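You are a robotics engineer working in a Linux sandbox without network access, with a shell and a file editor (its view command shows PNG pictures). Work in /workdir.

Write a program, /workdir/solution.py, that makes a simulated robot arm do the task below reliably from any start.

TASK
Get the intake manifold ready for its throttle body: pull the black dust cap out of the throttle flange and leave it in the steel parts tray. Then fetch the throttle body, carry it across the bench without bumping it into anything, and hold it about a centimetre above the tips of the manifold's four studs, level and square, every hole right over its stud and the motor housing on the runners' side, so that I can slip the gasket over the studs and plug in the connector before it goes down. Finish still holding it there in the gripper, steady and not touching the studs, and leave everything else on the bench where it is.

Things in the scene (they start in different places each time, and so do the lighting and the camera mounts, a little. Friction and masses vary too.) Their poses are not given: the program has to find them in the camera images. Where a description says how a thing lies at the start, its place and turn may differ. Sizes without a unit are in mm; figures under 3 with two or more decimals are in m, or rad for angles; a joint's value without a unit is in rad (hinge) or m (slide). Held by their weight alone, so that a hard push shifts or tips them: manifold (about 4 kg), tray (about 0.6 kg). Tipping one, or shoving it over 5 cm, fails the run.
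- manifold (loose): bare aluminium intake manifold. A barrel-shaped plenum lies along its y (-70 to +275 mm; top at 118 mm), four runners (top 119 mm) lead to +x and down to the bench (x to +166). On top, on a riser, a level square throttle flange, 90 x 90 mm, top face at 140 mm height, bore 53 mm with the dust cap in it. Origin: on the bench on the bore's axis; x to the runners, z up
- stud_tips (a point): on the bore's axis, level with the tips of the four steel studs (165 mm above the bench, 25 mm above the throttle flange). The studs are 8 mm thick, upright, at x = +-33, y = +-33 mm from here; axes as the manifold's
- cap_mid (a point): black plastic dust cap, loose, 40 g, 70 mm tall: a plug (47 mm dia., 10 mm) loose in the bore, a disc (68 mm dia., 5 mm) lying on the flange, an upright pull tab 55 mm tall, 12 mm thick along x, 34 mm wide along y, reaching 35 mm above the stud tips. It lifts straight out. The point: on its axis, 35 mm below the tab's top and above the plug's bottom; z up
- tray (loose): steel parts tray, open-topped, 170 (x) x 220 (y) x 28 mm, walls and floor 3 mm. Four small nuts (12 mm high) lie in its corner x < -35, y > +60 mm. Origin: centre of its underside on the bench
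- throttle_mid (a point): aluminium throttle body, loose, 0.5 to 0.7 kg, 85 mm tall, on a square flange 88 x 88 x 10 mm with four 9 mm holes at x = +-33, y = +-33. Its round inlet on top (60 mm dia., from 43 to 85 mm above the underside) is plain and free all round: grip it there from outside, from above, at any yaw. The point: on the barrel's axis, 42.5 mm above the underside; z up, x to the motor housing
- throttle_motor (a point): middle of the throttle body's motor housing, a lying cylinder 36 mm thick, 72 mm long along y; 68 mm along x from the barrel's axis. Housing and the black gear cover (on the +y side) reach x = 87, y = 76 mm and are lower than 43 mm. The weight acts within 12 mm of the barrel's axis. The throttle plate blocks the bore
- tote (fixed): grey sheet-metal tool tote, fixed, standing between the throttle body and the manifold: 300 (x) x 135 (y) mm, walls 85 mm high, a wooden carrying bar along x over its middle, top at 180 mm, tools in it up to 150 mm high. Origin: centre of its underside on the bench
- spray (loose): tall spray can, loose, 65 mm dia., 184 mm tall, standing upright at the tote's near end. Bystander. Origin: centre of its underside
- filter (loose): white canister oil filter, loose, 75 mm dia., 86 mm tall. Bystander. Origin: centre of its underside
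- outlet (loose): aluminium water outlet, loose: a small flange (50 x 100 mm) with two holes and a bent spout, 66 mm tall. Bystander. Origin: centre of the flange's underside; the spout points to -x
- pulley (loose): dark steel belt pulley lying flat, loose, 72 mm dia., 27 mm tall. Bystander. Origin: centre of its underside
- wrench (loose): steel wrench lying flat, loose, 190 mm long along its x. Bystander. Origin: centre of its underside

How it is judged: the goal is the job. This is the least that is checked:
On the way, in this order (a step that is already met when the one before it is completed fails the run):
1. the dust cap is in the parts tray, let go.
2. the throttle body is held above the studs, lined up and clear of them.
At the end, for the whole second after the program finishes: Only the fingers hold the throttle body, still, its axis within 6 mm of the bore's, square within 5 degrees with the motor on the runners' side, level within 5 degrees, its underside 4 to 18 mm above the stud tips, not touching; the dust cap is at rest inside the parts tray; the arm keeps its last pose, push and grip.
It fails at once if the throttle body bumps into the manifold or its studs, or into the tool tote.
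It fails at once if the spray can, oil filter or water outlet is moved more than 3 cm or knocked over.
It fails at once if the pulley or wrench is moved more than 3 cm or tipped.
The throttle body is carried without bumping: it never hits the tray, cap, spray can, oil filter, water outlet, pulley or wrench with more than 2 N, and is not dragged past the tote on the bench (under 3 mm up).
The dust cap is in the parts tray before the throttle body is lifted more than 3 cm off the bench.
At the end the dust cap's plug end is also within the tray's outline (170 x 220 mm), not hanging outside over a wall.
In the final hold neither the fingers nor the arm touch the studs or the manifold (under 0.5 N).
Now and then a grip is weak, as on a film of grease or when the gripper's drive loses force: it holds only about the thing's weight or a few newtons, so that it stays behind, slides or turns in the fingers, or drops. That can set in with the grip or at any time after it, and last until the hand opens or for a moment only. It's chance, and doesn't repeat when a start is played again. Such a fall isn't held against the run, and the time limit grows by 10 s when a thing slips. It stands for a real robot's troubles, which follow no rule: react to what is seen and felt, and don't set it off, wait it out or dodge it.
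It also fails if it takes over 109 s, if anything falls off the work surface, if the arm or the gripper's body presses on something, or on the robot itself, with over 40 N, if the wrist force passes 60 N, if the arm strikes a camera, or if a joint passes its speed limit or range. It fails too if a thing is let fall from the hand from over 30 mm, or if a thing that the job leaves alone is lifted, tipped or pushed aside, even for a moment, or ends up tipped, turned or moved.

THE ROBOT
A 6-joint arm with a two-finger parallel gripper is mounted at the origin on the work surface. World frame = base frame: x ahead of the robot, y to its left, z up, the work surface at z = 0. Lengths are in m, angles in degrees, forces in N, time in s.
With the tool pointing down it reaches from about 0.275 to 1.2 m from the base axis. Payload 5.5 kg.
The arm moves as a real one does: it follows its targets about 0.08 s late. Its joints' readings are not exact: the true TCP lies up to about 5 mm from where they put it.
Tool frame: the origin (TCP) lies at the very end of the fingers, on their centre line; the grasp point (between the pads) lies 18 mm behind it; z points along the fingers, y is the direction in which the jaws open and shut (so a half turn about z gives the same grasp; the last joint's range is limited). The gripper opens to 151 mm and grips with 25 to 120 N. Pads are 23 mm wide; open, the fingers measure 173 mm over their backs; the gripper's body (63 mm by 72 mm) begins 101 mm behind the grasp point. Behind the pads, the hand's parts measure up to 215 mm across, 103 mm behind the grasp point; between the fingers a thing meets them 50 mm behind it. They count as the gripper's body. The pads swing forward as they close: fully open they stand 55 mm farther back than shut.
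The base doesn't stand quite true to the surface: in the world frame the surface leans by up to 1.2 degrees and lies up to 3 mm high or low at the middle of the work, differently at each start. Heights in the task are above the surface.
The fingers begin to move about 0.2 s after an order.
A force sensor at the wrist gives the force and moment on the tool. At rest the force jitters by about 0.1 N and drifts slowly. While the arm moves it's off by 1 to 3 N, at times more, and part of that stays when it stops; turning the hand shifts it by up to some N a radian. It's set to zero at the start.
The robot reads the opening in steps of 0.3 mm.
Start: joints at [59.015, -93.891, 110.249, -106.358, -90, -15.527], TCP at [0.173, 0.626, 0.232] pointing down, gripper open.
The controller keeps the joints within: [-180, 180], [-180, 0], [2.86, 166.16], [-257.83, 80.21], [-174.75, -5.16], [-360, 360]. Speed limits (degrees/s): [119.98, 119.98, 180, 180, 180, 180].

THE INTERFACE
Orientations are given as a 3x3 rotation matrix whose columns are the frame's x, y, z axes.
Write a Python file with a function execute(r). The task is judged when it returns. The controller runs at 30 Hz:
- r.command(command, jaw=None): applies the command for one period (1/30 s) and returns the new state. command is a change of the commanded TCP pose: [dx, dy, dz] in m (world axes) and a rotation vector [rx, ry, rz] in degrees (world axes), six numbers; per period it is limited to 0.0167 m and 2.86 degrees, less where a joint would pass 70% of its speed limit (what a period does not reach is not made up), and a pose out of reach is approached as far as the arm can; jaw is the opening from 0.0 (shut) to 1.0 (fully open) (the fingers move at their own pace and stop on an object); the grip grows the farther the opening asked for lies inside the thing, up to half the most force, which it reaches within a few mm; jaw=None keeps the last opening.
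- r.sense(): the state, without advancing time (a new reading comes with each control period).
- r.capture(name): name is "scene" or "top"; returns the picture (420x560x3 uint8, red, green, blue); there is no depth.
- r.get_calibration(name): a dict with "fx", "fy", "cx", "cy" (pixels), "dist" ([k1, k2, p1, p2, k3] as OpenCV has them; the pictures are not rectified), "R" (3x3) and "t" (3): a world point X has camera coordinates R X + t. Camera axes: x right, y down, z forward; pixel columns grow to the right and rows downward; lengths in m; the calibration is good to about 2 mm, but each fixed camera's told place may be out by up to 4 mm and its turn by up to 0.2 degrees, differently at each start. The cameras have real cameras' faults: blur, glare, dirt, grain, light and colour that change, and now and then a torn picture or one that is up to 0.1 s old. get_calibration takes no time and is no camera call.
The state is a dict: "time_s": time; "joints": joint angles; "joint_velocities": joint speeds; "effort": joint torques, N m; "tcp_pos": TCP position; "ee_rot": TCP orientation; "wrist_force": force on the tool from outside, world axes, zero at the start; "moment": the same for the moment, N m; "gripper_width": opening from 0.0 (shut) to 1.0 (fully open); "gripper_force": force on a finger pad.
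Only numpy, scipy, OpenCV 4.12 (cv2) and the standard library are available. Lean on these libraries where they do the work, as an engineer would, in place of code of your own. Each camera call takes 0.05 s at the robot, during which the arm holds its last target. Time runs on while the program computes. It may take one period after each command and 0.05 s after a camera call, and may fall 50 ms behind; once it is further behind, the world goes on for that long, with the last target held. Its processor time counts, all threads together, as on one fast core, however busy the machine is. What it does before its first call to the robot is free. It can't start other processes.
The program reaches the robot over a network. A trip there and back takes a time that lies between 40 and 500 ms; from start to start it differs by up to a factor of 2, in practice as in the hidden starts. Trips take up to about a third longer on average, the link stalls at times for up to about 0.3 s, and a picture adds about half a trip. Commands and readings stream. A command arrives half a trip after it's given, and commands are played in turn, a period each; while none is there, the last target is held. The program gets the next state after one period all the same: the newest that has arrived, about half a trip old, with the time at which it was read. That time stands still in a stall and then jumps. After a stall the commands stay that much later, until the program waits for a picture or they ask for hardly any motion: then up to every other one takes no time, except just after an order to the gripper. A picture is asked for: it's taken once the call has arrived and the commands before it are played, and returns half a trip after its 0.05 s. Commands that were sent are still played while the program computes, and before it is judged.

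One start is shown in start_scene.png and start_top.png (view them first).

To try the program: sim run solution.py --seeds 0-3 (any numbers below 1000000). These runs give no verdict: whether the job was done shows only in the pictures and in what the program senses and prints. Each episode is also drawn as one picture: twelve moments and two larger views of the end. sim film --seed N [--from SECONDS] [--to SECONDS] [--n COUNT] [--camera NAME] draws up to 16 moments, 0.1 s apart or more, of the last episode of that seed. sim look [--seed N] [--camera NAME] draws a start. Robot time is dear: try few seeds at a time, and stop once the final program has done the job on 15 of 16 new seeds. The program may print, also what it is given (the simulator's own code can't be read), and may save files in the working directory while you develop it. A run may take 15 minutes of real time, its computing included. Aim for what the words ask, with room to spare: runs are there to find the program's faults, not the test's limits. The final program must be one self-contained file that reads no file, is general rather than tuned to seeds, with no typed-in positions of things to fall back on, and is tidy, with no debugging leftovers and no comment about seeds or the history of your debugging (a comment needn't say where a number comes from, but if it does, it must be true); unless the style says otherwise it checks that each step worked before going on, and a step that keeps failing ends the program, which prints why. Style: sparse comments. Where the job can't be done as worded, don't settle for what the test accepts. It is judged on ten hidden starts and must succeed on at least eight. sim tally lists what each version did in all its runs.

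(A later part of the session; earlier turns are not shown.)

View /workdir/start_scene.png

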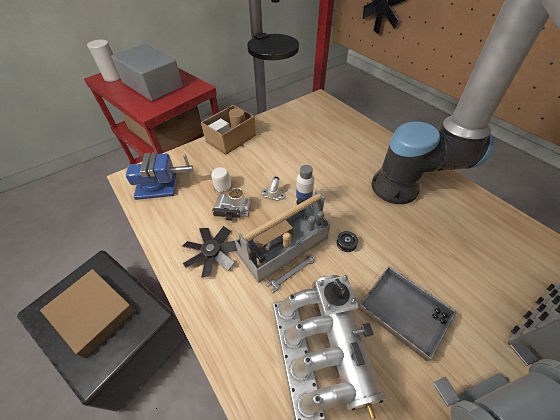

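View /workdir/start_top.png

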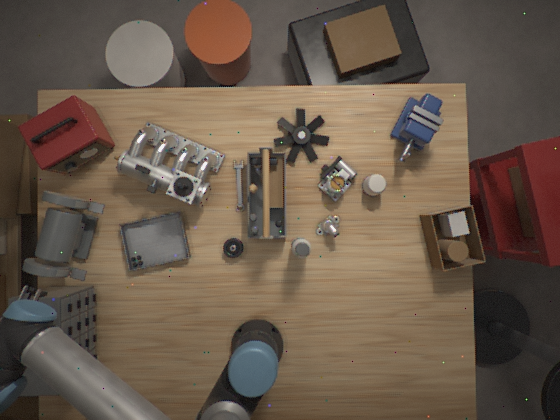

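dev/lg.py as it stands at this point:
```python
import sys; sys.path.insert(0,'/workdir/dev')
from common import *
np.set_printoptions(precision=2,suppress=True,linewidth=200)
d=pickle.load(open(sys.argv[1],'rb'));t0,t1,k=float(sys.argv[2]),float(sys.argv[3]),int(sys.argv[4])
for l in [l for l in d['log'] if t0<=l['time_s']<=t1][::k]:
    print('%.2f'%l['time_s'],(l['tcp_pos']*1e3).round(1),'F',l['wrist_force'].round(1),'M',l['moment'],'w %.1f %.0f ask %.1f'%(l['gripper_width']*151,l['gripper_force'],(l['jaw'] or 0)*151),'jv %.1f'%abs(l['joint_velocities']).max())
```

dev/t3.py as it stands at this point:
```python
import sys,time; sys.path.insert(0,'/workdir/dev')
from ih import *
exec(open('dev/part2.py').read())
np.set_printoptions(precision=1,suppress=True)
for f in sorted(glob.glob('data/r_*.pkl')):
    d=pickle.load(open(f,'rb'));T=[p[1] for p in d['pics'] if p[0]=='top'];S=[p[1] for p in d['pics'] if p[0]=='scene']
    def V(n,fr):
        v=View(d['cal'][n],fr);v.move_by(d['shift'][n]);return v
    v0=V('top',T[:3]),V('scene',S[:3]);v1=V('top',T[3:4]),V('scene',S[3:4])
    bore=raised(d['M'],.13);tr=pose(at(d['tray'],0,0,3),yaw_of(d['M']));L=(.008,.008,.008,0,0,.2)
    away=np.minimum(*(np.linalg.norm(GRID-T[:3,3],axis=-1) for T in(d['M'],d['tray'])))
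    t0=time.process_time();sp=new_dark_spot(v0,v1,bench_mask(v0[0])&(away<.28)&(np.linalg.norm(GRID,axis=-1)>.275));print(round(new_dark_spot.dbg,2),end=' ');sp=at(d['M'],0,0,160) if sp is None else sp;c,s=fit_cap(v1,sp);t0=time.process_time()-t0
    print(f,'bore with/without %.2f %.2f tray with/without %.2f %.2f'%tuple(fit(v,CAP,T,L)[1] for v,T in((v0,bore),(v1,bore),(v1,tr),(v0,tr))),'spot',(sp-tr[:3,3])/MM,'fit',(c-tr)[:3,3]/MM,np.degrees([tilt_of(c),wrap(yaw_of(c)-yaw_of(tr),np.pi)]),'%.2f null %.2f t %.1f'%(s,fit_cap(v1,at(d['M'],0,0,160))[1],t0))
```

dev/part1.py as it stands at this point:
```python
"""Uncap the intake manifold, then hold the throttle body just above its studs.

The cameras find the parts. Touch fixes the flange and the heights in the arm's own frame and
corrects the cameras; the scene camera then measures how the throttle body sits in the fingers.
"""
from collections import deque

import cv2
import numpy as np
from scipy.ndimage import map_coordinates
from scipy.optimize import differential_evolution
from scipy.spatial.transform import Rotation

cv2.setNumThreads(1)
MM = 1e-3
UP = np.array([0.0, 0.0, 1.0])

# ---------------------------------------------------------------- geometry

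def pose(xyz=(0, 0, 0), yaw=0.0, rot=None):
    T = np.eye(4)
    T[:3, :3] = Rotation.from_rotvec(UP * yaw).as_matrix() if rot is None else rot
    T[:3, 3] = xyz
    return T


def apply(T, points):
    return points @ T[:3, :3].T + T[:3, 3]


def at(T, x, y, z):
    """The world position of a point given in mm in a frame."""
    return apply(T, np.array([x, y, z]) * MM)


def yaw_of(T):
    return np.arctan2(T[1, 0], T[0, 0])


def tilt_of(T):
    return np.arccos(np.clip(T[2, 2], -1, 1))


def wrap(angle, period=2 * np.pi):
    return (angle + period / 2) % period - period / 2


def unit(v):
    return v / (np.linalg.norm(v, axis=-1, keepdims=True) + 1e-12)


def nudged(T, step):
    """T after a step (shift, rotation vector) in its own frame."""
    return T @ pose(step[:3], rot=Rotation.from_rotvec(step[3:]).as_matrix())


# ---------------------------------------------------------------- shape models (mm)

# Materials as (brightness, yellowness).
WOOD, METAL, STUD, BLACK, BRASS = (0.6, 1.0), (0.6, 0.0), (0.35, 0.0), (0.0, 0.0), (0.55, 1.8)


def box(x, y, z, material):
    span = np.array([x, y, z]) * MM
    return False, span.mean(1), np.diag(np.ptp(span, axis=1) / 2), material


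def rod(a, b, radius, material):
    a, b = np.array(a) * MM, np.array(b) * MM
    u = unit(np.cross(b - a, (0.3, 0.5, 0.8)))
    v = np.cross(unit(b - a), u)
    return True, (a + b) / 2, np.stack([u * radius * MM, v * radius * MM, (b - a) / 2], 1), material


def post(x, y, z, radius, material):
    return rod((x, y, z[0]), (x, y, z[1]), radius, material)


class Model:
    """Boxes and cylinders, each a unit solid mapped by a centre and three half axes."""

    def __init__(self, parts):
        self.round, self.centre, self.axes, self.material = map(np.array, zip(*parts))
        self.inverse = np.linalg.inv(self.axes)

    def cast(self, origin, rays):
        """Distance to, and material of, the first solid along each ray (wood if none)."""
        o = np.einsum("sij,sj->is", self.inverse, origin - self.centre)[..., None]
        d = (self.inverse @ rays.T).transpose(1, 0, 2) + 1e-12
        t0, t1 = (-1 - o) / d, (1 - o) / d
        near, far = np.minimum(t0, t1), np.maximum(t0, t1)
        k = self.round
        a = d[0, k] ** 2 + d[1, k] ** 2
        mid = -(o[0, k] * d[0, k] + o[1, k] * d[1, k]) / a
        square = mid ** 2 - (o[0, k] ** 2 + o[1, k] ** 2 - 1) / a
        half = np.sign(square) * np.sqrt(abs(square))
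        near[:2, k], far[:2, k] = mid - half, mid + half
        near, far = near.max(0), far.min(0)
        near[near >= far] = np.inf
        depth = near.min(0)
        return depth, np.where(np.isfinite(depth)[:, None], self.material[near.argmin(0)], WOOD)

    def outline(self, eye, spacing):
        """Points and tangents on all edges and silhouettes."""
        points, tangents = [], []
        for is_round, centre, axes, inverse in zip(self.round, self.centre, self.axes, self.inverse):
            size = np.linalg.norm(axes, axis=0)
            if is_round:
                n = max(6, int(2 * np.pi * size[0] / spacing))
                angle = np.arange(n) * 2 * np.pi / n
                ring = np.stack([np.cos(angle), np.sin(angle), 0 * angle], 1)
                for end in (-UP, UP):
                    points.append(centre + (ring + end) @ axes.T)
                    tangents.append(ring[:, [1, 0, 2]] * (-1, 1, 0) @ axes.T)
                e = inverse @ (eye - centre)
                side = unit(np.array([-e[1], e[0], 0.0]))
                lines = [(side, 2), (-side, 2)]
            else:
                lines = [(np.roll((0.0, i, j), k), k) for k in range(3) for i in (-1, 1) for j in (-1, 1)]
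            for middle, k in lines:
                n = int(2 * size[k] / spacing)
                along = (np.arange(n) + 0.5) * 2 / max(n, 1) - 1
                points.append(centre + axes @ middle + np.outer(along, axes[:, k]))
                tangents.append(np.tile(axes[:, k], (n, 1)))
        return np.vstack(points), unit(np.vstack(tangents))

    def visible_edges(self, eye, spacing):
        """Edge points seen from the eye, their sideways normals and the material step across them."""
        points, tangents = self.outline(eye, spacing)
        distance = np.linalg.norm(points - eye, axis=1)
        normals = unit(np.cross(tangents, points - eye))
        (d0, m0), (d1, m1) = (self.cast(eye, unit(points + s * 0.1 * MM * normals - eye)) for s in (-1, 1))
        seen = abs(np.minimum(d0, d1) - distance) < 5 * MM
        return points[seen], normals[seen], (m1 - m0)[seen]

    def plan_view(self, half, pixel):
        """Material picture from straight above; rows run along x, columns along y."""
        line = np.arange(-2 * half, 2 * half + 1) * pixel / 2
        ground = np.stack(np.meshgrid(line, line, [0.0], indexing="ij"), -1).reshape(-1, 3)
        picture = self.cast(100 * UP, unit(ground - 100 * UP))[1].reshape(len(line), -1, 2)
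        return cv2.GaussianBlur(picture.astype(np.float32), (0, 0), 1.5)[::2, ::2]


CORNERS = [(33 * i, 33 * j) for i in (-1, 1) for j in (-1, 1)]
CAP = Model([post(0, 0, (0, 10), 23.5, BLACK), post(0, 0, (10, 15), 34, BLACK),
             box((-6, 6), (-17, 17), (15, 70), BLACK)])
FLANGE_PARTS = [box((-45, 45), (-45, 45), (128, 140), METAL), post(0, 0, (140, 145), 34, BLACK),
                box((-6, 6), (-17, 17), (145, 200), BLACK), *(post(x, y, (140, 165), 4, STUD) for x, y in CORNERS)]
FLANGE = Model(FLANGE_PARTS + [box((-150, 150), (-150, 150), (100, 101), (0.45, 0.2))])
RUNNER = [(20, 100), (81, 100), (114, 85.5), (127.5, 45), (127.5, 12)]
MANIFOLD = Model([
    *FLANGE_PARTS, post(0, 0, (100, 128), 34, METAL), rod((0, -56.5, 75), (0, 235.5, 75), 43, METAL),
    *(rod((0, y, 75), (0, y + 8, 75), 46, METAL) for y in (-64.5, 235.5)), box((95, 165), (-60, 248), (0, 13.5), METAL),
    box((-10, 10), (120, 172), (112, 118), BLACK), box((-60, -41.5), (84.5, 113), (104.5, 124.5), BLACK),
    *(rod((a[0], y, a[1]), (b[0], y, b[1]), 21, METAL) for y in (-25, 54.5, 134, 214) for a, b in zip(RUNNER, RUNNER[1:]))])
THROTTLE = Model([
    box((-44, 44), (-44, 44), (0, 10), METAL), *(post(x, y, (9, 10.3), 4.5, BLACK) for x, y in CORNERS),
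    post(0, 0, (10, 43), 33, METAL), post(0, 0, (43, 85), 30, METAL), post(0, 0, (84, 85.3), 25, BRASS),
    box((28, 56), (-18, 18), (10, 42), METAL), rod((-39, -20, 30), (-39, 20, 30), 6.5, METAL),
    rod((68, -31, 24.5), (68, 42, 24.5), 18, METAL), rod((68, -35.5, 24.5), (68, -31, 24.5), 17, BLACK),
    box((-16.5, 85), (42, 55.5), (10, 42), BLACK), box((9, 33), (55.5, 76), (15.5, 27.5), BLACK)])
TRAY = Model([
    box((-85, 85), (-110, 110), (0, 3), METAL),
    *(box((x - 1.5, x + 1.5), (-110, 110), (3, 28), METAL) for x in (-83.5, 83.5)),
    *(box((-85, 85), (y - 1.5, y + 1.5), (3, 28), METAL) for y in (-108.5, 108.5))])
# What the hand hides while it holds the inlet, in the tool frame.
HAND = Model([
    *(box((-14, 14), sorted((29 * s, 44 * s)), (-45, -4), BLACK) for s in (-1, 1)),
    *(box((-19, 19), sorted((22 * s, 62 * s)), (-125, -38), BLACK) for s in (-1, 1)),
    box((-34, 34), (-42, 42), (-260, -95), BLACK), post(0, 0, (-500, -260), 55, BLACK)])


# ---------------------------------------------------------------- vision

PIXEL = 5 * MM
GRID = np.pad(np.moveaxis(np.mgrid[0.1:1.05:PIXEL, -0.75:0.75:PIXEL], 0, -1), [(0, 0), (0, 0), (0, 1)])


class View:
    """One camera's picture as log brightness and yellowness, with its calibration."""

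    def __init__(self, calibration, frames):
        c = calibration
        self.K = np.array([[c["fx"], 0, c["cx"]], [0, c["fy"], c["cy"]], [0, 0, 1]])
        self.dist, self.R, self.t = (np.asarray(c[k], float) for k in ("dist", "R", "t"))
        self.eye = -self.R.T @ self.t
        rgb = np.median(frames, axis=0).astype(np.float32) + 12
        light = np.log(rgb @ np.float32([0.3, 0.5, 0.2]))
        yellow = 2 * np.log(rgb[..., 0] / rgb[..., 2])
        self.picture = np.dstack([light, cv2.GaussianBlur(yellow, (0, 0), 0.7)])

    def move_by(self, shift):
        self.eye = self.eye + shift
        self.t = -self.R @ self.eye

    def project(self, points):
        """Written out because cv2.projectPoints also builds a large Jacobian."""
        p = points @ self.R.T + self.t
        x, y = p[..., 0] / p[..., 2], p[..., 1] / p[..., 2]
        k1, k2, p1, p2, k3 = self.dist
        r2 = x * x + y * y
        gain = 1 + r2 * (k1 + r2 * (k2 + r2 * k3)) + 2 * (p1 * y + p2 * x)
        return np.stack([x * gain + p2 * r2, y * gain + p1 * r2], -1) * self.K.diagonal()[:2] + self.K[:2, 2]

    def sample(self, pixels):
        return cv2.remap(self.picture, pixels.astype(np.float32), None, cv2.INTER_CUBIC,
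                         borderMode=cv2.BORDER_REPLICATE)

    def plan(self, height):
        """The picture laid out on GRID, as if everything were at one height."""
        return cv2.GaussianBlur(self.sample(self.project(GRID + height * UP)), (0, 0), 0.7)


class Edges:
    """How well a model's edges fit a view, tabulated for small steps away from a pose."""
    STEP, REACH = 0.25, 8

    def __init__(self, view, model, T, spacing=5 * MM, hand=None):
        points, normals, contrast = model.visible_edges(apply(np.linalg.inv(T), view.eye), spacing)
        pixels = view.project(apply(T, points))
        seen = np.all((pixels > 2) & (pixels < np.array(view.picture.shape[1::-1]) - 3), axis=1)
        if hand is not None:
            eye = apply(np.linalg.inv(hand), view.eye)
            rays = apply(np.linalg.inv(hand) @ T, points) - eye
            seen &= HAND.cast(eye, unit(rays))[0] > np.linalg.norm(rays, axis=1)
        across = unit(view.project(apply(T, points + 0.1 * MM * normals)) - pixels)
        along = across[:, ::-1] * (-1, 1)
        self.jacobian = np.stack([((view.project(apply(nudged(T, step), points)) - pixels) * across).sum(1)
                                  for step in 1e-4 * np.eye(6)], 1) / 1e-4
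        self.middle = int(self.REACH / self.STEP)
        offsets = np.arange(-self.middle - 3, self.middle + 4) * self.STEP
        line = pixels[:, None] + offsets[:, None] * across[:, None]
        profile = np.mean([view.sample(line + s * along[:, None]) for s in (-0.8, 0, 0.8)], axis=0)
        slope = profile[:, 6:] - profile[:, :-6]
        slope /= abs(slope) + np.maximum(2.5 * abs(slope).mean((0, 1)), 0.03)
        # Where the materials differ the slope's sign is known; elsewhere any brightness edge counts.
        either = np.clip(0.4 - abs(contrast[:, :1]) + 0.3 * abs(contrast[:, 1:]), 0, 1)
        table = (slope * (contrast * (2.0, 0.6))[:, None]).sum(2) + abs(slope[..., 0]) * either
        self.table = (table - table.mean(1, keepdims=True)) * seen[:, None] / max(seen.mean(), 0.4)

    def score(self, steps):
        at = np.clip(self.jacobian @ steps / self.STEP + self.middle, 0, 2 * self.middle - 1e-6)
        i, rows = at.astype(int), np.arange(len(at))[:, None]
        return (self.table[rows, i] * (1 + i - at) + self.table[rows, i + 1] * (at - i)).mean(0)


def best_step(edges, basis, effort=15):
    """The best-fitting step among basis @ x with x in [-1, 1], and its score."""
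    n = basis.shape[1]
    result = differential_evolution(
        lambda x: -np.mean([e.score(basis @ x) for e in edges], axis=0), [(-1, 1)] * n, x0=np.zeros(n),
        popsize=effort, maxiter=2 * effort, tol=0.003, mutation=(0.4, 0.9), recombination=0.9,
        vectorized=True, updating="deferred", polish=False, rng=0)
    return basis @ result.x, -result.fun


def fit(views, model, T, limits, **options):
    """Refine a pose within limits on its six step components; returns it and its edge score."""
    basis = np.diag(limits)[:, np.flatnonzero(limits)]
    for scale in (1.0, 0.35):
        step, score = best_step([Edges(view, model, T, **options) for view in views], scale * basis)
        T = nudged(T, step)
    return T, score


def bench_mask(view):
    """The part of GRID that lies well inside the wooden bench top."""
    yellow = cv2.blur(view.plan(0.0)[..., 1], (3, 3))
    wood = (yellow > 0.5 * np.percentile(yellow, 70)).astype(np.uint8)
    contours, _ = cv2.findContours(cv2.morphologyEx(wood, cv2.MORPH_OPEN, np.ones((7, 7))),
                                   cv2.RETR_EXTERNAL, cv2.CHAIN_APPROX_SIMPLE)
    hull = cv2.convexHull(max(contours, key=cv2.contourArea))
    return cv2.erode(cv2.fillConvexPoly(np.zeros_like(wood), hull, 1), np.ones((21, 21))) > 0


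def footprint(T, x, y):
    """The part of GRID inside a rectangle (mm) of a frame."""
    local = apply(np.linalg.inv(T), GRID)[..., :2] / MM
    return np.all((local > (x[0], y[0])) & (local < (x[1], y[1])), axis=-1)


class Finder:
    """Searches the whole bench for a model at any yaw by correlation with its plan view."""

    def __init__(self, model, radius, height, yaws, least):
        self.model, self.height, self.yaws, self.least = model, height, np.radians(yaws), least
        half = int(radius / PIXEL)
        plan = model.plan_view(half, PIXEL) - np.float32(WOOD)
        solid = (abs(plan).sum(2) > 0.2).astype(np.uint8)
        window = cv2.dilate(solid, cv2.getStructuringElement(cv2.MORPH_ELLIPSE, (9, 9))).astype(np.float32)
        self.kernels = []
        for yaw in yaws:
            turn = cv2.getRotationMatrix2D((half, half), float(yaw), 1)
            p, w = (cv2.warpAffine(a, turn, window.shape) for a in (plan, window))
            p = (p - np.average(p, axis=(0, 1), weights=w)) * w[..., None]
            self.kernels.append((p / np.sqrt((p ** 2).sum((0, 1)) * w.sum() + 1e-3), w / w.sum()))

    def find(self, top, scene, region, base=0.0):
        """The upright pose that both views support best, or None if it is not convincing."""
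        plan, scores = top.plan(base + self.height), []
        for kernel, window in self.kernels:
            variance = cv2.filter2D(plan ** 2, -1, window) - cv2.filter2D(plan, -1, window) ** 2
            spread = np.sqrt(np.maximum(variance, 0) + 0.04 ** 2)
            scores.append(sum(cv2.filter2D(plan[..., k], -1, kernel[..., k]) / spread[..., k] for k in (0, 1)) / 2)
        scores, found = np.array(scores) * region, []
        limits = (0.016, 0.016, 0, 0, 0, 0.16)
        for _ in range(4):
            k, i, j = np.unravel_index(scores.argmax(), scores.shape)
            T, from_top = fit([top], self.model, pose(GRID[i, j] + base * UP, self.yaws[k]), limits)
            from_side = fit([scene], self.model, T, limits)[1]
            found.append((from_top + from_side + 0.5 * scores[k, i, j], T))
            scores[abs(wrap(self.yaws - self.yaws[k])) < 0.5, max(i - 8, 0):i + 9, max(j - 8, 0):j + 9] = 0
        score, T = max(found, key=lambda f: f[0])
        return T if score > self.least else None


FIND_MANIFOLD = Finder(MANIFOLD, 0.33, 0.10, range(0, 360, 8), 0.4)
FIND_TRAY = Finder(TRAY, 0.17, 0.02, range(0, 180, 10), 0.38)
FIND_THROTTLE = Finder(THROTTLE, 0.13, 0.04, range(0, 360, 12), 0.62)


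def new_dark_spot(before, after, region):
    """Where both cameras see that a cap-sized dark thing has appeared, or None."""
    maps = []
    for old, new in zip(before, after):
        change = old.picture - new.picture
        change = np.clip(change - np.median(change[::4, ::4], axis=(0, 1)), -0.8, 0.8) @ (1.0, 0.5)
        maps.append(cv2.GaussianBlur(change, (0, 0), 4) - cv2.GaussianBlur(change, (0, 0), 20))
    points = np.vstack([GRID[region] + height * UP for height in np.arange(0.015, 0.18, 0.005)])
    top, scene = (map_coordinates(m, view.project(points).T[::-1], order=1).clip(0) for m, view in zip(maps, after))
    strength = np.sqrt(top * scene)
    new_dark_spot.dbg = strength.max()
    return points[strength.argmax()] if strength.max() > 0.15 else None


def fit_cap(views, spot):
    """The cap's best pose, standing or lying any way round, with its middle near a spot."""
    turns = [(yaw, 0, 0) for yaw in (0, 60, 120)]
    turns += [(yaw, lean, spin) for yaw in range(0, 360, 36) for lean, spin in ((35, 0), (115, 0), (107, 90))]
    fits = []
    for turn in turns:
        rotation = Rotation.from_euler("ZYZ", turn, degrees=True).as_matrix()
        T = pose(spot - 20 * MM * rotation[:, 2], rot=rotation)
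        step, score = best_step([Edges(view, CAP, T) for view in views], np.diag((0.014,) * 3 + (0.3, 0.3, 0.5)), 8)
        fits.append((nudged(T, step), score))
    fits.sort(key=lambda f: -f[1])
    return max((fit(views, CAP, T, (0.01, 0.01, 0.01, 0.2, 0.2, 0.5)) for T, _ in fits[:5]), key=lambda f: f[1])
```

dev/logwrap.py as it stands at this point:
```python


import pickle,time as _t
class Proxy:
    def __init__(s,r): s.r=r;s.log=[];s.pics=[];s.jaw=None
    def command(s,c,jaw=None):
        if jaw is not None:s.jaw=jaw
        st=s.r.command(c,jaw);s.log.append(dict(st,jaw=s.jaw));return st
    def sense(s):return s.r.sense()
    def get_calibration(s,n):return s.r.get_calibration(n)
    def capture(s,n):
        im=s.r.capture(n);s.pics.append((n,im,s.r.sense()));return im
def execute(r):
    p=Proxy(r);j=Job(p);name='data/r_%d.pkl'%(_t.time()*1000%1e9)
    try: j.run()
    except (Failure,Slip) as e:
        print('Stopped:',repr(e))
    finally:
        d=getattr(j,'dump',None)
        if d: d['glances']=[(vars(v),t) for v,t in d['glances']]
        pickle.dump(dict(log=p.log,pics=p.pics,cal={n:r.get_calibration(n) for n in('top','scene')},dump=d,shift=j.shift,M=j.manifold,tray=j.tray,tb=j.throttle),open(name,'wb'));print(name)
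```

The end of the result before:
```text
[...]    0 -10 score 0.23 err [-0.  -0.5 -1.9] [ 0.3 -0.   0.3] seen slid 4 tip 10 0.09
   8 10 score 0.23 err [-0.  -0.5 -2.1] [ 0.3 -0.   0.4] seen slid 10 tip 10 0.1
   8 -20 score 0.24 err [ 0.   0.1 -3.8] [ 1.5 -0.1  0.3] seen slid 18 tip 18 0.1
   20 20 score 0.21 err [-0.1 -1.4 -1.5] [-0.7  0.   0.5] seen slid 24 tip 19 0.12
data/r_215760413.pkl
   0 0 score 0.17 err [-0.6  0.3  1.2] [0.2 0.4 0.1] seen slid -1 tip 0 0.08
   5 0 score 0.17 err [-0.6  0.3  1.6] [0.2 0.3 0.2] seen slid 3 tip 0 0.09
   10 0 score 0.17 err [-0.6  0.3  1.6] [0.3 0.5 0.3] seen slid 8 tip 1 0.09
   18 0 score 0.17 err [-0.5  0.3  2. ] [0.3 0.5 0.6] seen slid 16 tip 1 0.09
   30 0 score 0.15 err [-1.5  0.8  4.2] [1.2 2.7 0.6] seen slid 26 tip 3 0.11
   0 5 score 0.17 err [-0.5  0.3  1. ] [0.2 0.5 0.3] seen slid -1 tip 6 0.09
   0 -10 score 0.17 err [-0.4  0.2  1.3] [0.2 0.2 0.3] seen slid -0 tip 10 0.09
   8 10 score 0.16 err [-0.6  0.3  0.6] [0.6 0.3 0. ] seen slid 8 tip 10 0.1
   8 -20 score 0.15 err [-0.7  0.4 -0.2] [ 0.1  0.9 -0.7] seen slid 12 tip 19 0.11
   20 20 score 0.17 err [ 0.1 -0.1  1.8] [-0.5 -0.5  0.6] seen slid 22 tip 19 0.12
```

```bash
cd /workdir; sed -i 's/        for scale in (1.0, 0.35):\n            across/XX/' dev/part2.py; python3 - <<'E'
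s=open('dev/part2.py').read()
s=s.replace("for scale in (1.0, 0.35):\n            across","for scale in (1.0, 0.6, 0.3):\n            across")
open('dev/part2.py','w').write(s)
s=open('dev/logwrap.py').read()
s=s.replace('''        st=s.r.command(c,jaw);s.log.append(dict(st,jaw=s.jaw));return st
''','''        if s.opening is not None:
            jaw=s.opening[1] if s.opening[0]>0 else s.jaw
            s.opening=(s.opening[0]-1,s.opening[1]) if s.opening[0]>0 else None
        st=dict(s.r.command(c,jaw));w=st['gripper_width']*151
        if st['gripper_force']>40:
            if s.p0 is None:s.p0=st['tcp_pos']
            d=np.linalg.norm((st['tcp_pos']-s.p0)[:2]);h=(st['tcp_pos']-s.p0)[2]
            for k in list(INJECT):
                what,kind,dd,hh=k
                if (what=='cap')==(w<40) and d>=dd and h>=hh:
                    INJECT.remove(k);print('INJECT',k,st['time_s'])
                    if kind=='weak':s.weak=True
                    elif kind=='drop':s.opening=(14,(w+12)/151)
                    else:s.opening=(kind,(w+1.9)/151)
                    break
        elif st['gripper_force']==0: s.p0=None;s.weak=False
        if s.weak: st['gripper_force']=20.
        s.log.append(dict(st,jaw=s.jaw));return st
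''').replace("s.jaw=None\n","s.jaw=None;s.opening=None;s.p0=None;s.weak=False\n",1)
open('dev/logwrap.py','w').write(s)
E
cat > dev/go.sh <<'E'
#!/bin/bash
# name seeds inject
cd /workdir; (cat dev/part1.py dev/part2.py; echo "INJECT=[$3]"; cat dev/logwrap.py) > dev/x_$1.py; sim run dev/x_$1.py --seeds $2
E
chmod +x dev/go.sh
dev/go.sh a 6 "('cap','drop',.02,0),('tb','weak',.35,0)"; dev/go.sh b 7 "('cap','drop',0,.02),('tb',3,.1,0)"; dev/go.sh c 8 "('cap','drop',.08,0),('tb','drop',0,.1)"
```

```text
seed 6: ran (82.58 s, 3.52 s of it while the program computed)
  peaks (forces smoothed over 0.04 s; joint_speed as a share of its limit): {'wrist_N': 22.39, 'joint_speed': 0.5}
  printed:
    INJECT ('cap', 'drop', 0.02, 0) 29.7167
    30.8 s, dust cap: it left the fingers
    DBG cap 0.08 [ 1.1  9.1 -3.7]
    DBG cap 0.08 [ 1.1  9.1 -3.7]
    DBG cap search 0.31 [0.413 0.201 0.038] 117.42737682668151 [0.44  0.2   0.025] 0.6046841638524281
    DBG inlet dz 1.8
    DBG weight [-0.  -0.3  6.6] 45.3417
    INJECT ('tb', 'weak', 0.35, 0) 49.0417
    49.5 s, throttle body: the grip went weak
    DBG in place 0.27 0.23 [ 1.9 -1.8  0. ] -0.4
    DBG weight [-0.4 -0.2  6.4] 68.2833
    DBG loose 0.142 [ 3.6 -0.   3.1] 4.0 76.5833
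    DBG held True [ 3.6 -0.   3.1] -1.9
    DBG last 0.162 0.172 0.2 1.7 79.6417
    data/r_216336995.pkl
seed 6 drawn, picture: /workdir/pics/film_30_6.png
1 run
seed 7: ran (80.26 s, 6.21 s of it while the program computed)
  peaks (forces smoothed over 0.04 s; joint_speed as a share of its limit): {'wrist_N': 22.76, 'joint_speed': 0.51}
  printed:
    INJECT ('cap', 'drop', 0, 0.02) 28.0917
    29.1 s, dust cap: it left the fingers
    DBG cap 0.25 [-1.3  2.5 -0.2]
    DBG cap 0.23 [-0.5  3.2 -3. ]
    DBG inlet dz -5.7
    DBG weight [-0.2 -0.   6.3] 65.4417
    INJECT ('tb', 3, 0.1, 0) 68.4333
    69.1 s, throttle body: it left the fingers
    Stopped: Failure('the throttle body fell and is not standing where its inlet can be gripped')
    data/r_216451784.pkl
seed 7 drawn, picture: /workdir/pics/film_31_7.png
1 run
seed 8: ran (71.0 s, 6.67 s of it while the program computed)
  peaks (forces smoothed over 0.04 s; joint_speed as a share of its limit): {'wrist_N': 17.48, 'joint_speed': 0.52}
  printed:
    INJECT ('cap', 'drop', 0.08, 0) 31.9417
    33.0 s, dust cap: it left the fingers
    DBG cap 0.09 [-5.2  6.1 -5.6]
    DBG cap 0.09 [-5.2  6.1 -5.6]
    DBG cap search 0.25 [0.345 0.328 0.036] 113.89238507790668 [0.33  0.32  0.015] 0.4930631676020728
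    DBG inlet dz 0.2
    DBG weight [-0.2 -0.1  1.7] 48.9583
    49.0 s, throttle body: the grip does not bear it
    DBG in place 0.23 0.2 [-0.5 -4.6  0. ] 1.1
    DBG weight [-0.2 -0.1  5.3] 56.2417
    INJECT ('tb', 'drop', 0, 0.1) 57.3667
    58.2 s, throttle body: the grip went weak
    58.4 s, throttle body: it left the fingers
    Stopped: Failure('the throttle body fell and is not standing where its inlet can be gripped')
    data/r_216553523.pkl
seed 8 drawn, picture: /workdir/pics/film_32_8.png
1 run
```

View /workdir/pics/film_30_6.png

View /workdir/pics/film_31_7.png

View /workdir/pics/film_32_8.png

```bash
cd /workdir; python3 dev/lg.py data/r_216553523.pkl 47 50 3; python3 dev/lg.py data/r_216451784.pkl 68.3 69.5 2;  python3 dev/lg.py data/r_216553523.pkl 57 59 3
```

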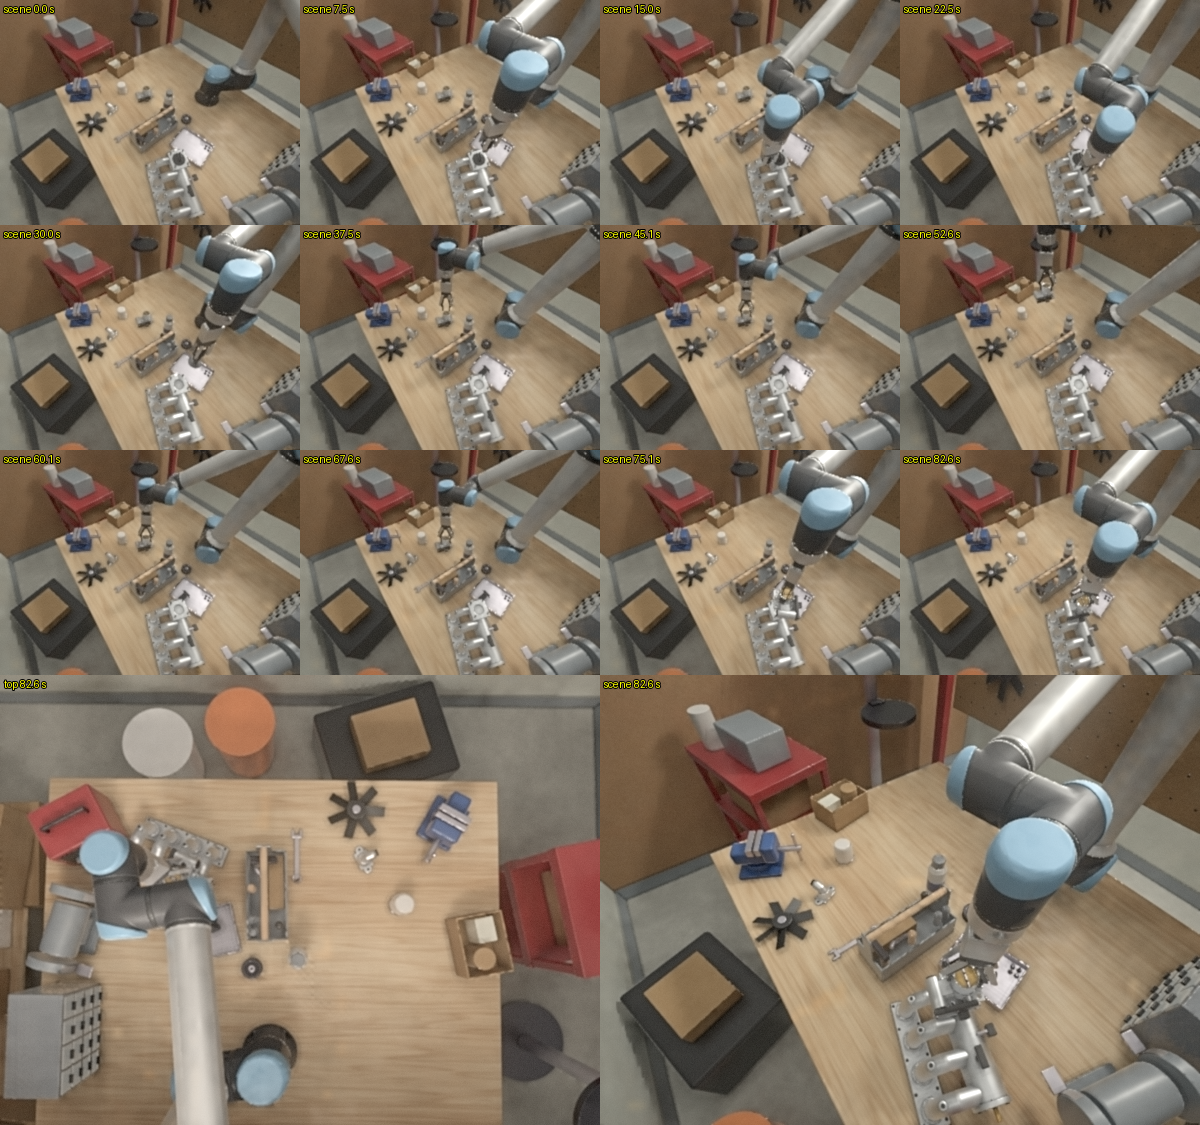

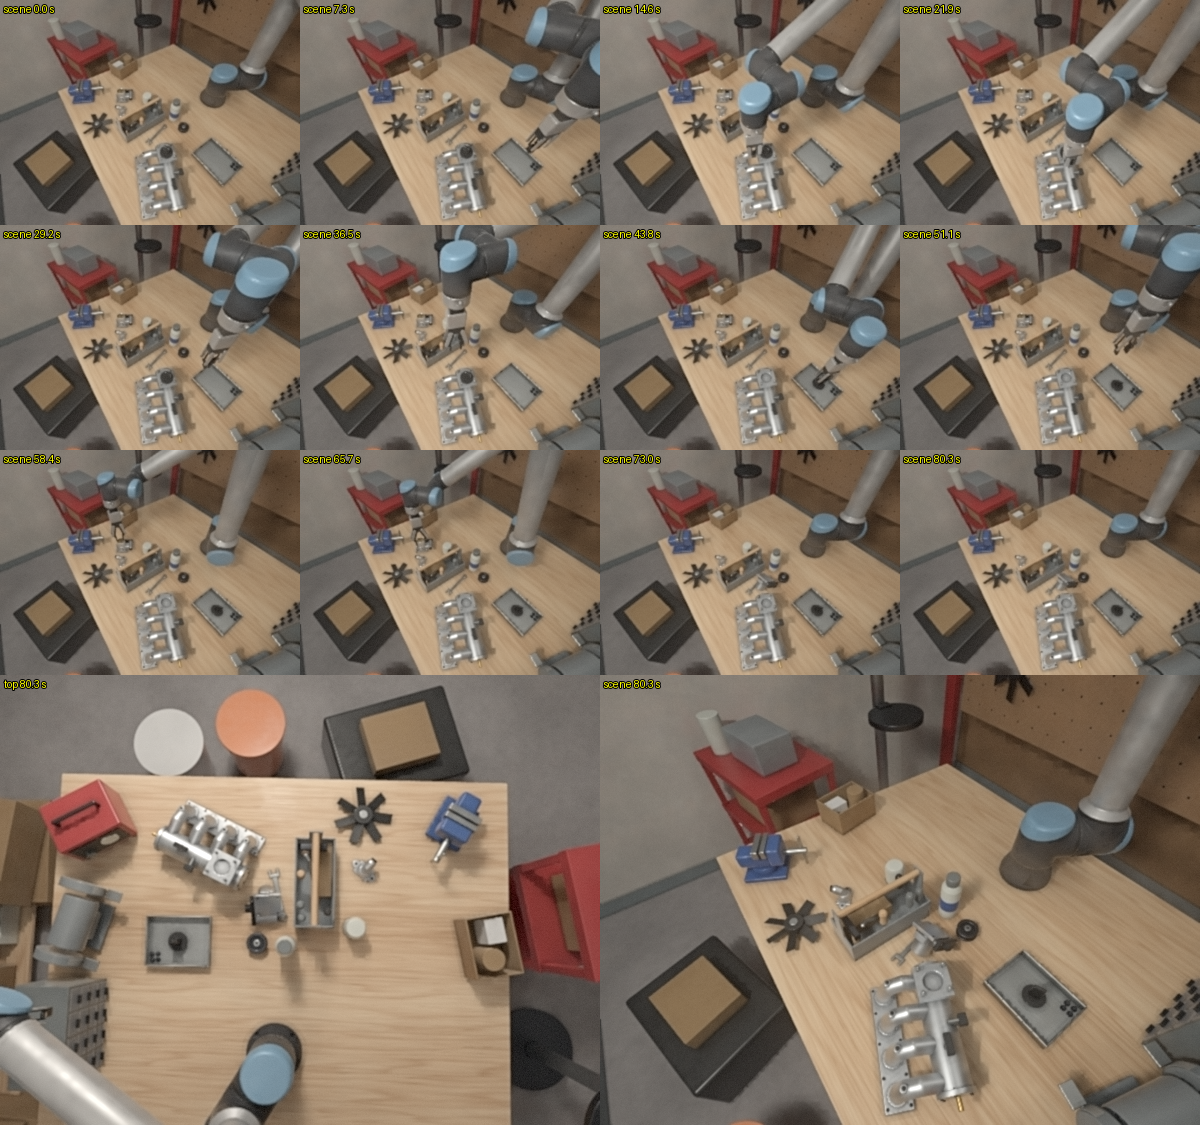

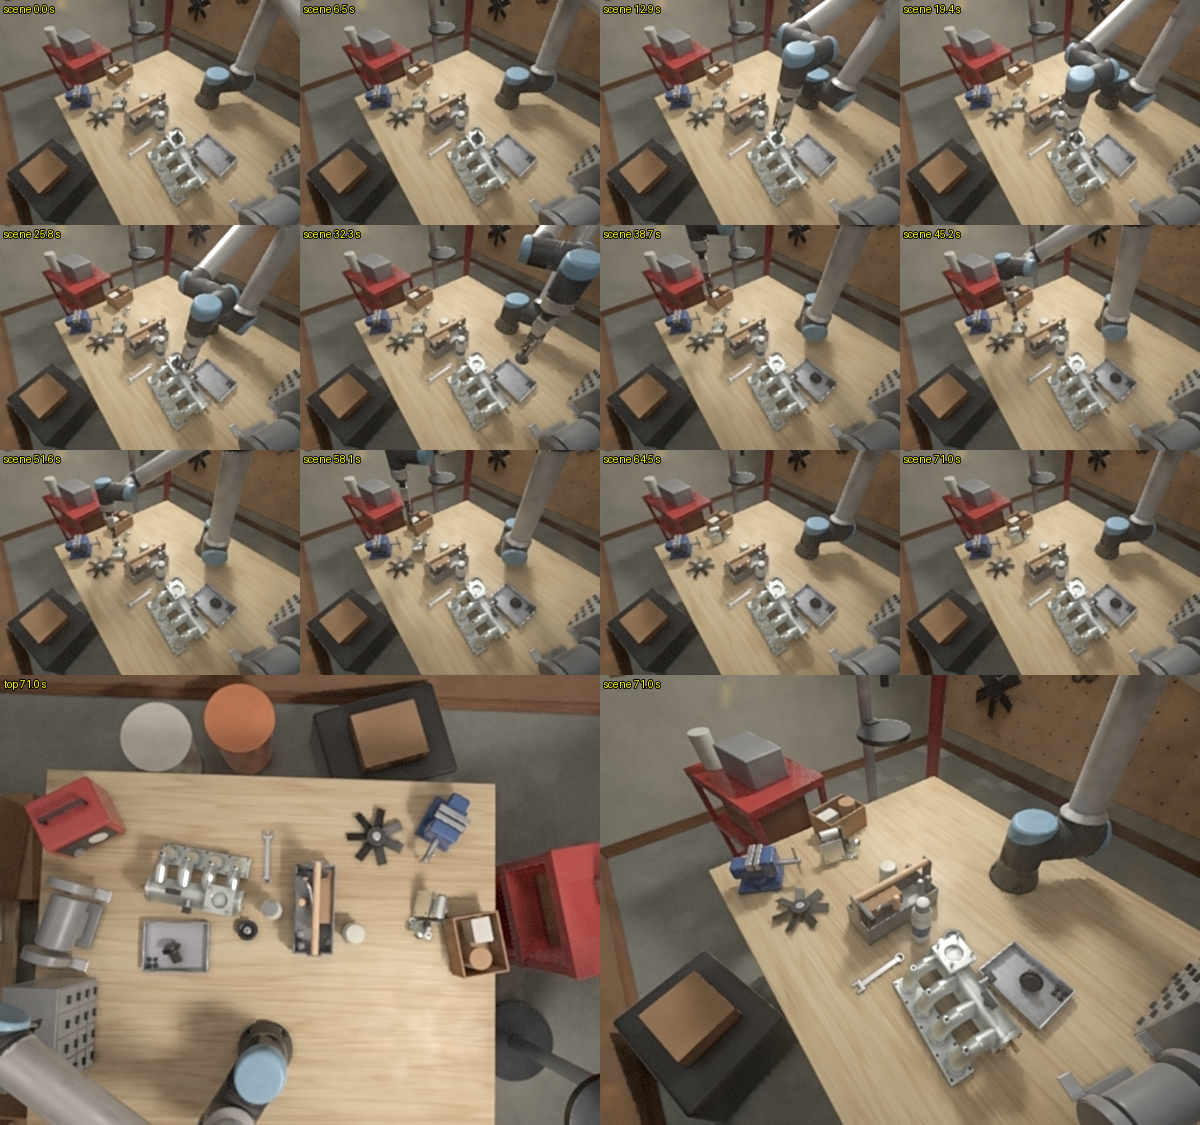

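```text
47.02 [ 562.4 -429.    39.6] F [1.5 0.4 0.1] M [0.02 0.02 0.02] w 86.1 0 ask 81.6 jv 0.1
47.12 [ 562.4 -429.    39.6] F [1.5 0.5 0.4] M [0.02 0.03 0.02] w 86.1 0 ask 77.1 jv 0.1
47.22 [ 562.4 -429.    39.6] F [1.6 0.1 0.3] M [0.02 0.02 0.02] w 86.1 0 ask 72.6 jv 0.1
47.31 [ 562.4 -429.    39.6] F [1.5 0.3 0.3] M [0.02 0.02 0.02] w 86.1 0 ask 68.1 jv 0.1
47.42 [ 562.4 -429.    39.6] F [1.5 0.4 0. ] M [0.02 0.01 0.03] w 83.8 0 ask 63.6 jv 0.1
47.52 [ 562.4 -429.    39.6] F [1.4 0.5 0.1] M [0.01 0.01 0.03] w 79.1 0 ask 59.1 jv 0.1
47.61 [ 562.4 -429.    39.6] F [1.5 0.3 0.1] M [0.02 0.01 0.03] w 75.2 0 ask 54.6 jv 0.1
47.72 [ 562.4 -429.    39.6] F [3.3 5.6 3.4] M [ 1.79 -0.6   0.03] w 70.3 2 ask 50.1 jv 0.4
47.81 [ 562.5 -428.9   39.7] F [3.4 6.3 5.1] M [ 2.37 -0.74  0.05] w 66.1 3 ask 45.6 jv 0.3
47.92 [ 562.6 -428.9   39.7] F [2.6 1.9 2.2] M [ 0.58 -0.3   0.03] w 61.2 1 ask 45.0 jv 0.3
48.02 [ 562.7 -429.2   40.1] F [1.1 1.4 5.2] M [0.57 0.19 0.03] w 58.4 63 ask 45.0 jv 1.0
48.12 [ 562.7 -429.3   40.1] F [2.5 1.1 4.7] M [ 0.06 -0.38  0.01] w 58.4 64 ask 45.0 jv 0.2
48.22 [ 562.7 -429.3   40.1] F [ 2.1 -0.3 -0.4] M [-0.33 -0.17  0.02] w 58.6 57 ask 45.0 jv 0.3
48.32 [ 562.7 -429.2   39.9] F [2.3 0.2 2.3] M [-0.15 -0.33  0.03] w 59.1 37 ask 45.0 jv 0.1
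48.42 [ 562.7 -429.2   39.9] F [2.5 0.5 2.4] M [-0.14 -0.31  0.04] w 59.1 37 ask 45.0 jv 0.1
48.52 [ 562.3 -428.9   40.3] F [ 1.4  0.2 -3.7] M [-0.29  0.06  0.04] w 59.1 36 ask 45.0 jv 2.5
48.62 [ 562.2 -428.7   43.4] F [ 1.4 -0.1 -3. ] M [-0.14  0.1   0.02] w 59.1 34 ask 45.0 jv 4.7
48.72 [ 562.3 -428.8   47.6] F [ 1.4  0.9 -1.8] M [ 0.21 -0.    0.02] w 59.1 30 ask 45.0 jv 3.5
48.82 [ 562.4 -428.9   49.4] F [ 1.9  0.7 -2. ] M [ 0.15 -0.07  0.03] w 59.1 29 ask 45.0 jv 0.6
48.92 [ 562.4 -428.9   49.5] F [ 1.4  0.6 -0.7] M [ 0.2  -0.01  0.02] w 58.9 35 ask 45.0 jv 0.1
49.02 [ 562.4 -428.9   49.5] F [ 1.4  0.9 -0.8] M [ 0.19 -0.03  0.02] w 58.9 37 ask 45.0 jv 0.1
49.12 [ 562.4 -428.9   49.5] F [ 1.5  1.  -0.5] M [ 0.19 -0.02  0.02] w 58.9 37 ask 45.0 jv 0.1
49.22 [ 562.4 -428.9   49.5] F [ 1.5  0.7 -0.4] M [ 0.2  -0.02  0.03] w 58.9 37 ask 45.0 jv 0.1
49.32 [ 562.4 -428.9   49.5] F [ 1.5  0.7 -0.6] M [ 0.19 -0.02  0.02] w 58.9 37 ask 45.0 jv 0.1
49.41 [ 562.4 -428.9   49.5] F [ 1.5  0.7 -0.4] M [ 0.19 -0.02  0.02] w 58.9 37 ask 45.0 jv 0.1
49.52 [ 562.4 -428.9   49.5] F [ 1.5  0.9 -0.6] M [ 0.2  -0.02  0.02] w 58.9 37 ask 45.0 jv 0.1
49.61 [ 562.4 -428.9   49.5] F [ 1.4  0.7 -0.7] M [ 0.2  -0.03  0.02] w 58.9 37 ask 45.0 jv 0.1
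49.72 [ 562.4 -428.9   49.5] F [0.2 2.2 2.9] M [0.69 0.47 0.02] w 58.9 37 ask 45.0 jv 0.3
49.82 [ 562.6 -429.    49.1] F [1.5 2.5 4.2] M [ 0.81 -0.04  0.02] w 58.9 37 ask 86.0 jv 1.1
49.92 [ 562.7 -429.    48.3] F [2.  2.5 4.2] M [ 0.79 -0.23  0.02] w 58.9 38 ask 86.0 jv 0.9
68.31 [ 564.1 -340.2  290.4] F [ 0.  -0.9 -6.5] M [-0.18 -0.02  0.  ] w 58.4 65 ask 45.0 jv 55.0
68.38 [ 565.3 -324.3  290.5] F [ 0.6 -0.4 -6.5] M [-0.16 -0.02  0.  ] w 58.4 65 ask 45.0 jv 60.2
68.43 [ 566.5 -309.4  290.5] F [-0.8 -1.3 -7. ] M [-0.16 -0.02  0.  ] w 58.4 65 ask 45.0 jv 64.6
68.51 [ 568.  -289.   290.5] F [-0.2 -0.7 -6.3] M [-0.13 -0.02 -0.  ] w 58.4 65 ask 45.0 jv 69.9
68.57 [ 569.3 -272.2  290.5] F [-1.  -1.7 -6.7] M [-0.14 -0.01 -0.01] w 58.4 65 ask 45.0 jv 73.7
68.64 [ 571.1 -249.5  290.5] F [-0.4 -1.5 -6.1] M [-0.11 -0.02  0.  ] w 58.4 65 ask 45.0 jv 78.1
68.71 [ 572.7 -228.5  290.5] F [ 0.2 -0.8 -7. ] M [-0.1  -0.02 -0.  ] w 58.4 65 ask 45.0 jv 81.8
68.78 [ 574.4 -206.9  290.6] F [-0.3 -0.8 -5.8] M [-0.08 -0.01 -0.01] w 58.4 65 ask 45.0 jv 84.8
68.84 [ 576.  -184.7  290.5] F [ 0.5 -0.9 -7.2] M [-0.07  0.01 -0.  ] w 58.4 65 ask 45.0 jv 87.3
68.91 [ 577.7 -162.1  290.5] F [ 0.1 -0.  -6. ] M [ 0.    0.07 -0.  ] w 59.6 18 ask 45.0 jv 89.4
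68.97 [ 579.4 -142.2  290.8] F [-0.2 -0.4  1.1] M [-0.01  0.   -0.  ] w 60.2 0 ask 45.0 jv 90.7
69.04 [ 581.3 -116.4  290.7] F [-0.7 -0.3 -0.8] M [ 0.05  0.21 -0.01] w 53.9 0 ask 45.0 jv 91.8
69.10 [583.1 -96.5 291.1] F [ 0.7 -0.5  0. ] M [ 0.    0.01 -0.  ] w 45.6 0 ask 45.0 jv 92.0
69.17 [584.9 -73.7 291.2] F [-0.1 -0.7 -1. ] M [ 0.02  0.02 -0.01] w 45.1 0 ask 45.0 jv 91.8
69.24 [586.8 -48.5 291.2] F [-0.3 -1.1 -1.2] M [ 0.03  0.02 -0.01] w 45.1 0 ask 45.0 jv 90.5
69.31 [588.5 -26.5 291.2] F [ 0.6 -0.1  0. ] M [ 0.03  0.02 -0.02] w 45.1 0 ask 45.0 jv 88.7
69.38 [590.1  -5.2 291.2] F [ 0.3 -0.6  0.3] M [ 0.17  0.01 -0.02] w 45.1 0 ask 86.0 jv 63.8
69.44 [591.4  13.2 291.2] F [0.4 1.4 0.8] M [ 0.33 -0.   -0.01] w 45.1 0 ask 86.0 jv 31.1
69.50 [592.3  25.5 291.2] F [1.  1.4 0.4] M [ 0.37  0.01 -0.01] w 45.1 0 ask 86.0 jv 19.0
57.02 [ 561.5 -433.1   81.9] F [ 1.6  0.1 -6.7] M [-0.04  0.05  0.02] w 58.4 64 ask 45.0 jv 14.9
57.11 [ 561.5 -433.2   95.3] F [ 1.2 -0.2 -5.8] M [-0.04  0.04  0.02] w 58.4 64 ask 45.0 jv 16.9
57.21 [ 561.5 -433.2  111.9] F [ 1.6  0.3 -5.5] M [-0.04  0.04  0.02] w 58.4 64 ask 45.0 jv 18.9
57.31 [ 561.6 -433.3  130.1] F [ 1.9  0.1 -5.9] M [-0.04  0.04  0.02] w 58.4 64 ask 45.0 jv 20.1
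57.41 [ 561.6 -433.3  149.2] F [ 1.8 -0.5 -5.5] M [-0.04  0.04  0.03] w 58.4 64 ask 45.0 jv 20.8
57.50 [ 561.7 -433.3  167.2] F [ 1.7 -0.4 -6. ] M [-0.04  0.04  0.02] w 58.4 64 ask 45.0 jv 20.8
57.61 [ 561.7 -433.4  188.4] F [ 1.2  0.3 -5.4] M [-0.04  0.04  0.03] w 58.4 64 ask 45.0 jv 20.2
57.71 [ 561.7 -433.4  207.3] F [ 1.7  0.1 -4.7] M [-0.04  0.04  0.02] w 58.4 64 ask 45.0 jv 19.2
57.81 [ 561.7 -433.4  225.1] F [ 1.  -0.1 -5.1] M [-0.03  0.04  0.02] w 58.4 64 ask 45.0 jv 17.5
57.91 [ 561.9 -433.7  241.6] F [ 1.9 -0.7  0.4] M [0.02 0.02 0.01] w 69.5 0 ask 45.0 jv 15.3
58.01 [ 562.  -433.8  255.8] F [ 1.6 -0.1  0.5] M [0.02 0.02 0.02] w 70.3 0 ask 45.0 jv 13.1
58.11 [ 562.  -433.8  267.3] F [1.5 0.4 0.3] M [0.02 0.03 0.02] w 70.3 0 ask 45.0 jv 10.3
58.22 [ 562.  -433.8  276.4] F [1.4 0.5 0.2] M [0.03 0.02 0.02] w 70.3 0 ask 45.0 jv 6.9
58.32 [ 562.  -433.8  281.7] F [ 1.2 -0.4 -0.1] M [0.02 0.02 0.02] w 67.7 0 ask 45.0 jv 3.7
58.41 [ 562.  -433.7  283.7] F [ 1.2 -0.1  0.4] M [-0.01  0.01  0.02] w 53.4 0 ask 45.0 jv 1.0
58.51 [ 561.8 -432.1  283.9] F [ 1.2 -0.1  0. ] M [-0.07  0.02  0.02] w 45.1 0 ask 45.0 jv 2.2
58.61 [ 561.3 -428.3  283.8] F [ 1.2  0.3 -0.1] M [0.07 0.03 0.02] w 45.1 0 ask 45.0 jv 2.4
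58.70 [ 561.1 -425.6  283.8] F [1.6 0.  0.1] M [0.09 0.03 0.02] w 45.1 0 ask 45.0 jv 1.4
58.81 [ 560.9 -424.1  283.8] F [ 1.6 -0.   0. ] M [0.04 0.03 0.02] w 45.1 0 ask 86.0 jv 0.7
58.90 [ 560.8 -423.4  283.8] F [1.6 0.  0.1] M [0.04 0.02 0.03] w 45.1 0 ask 86.0 jv 0.3
```

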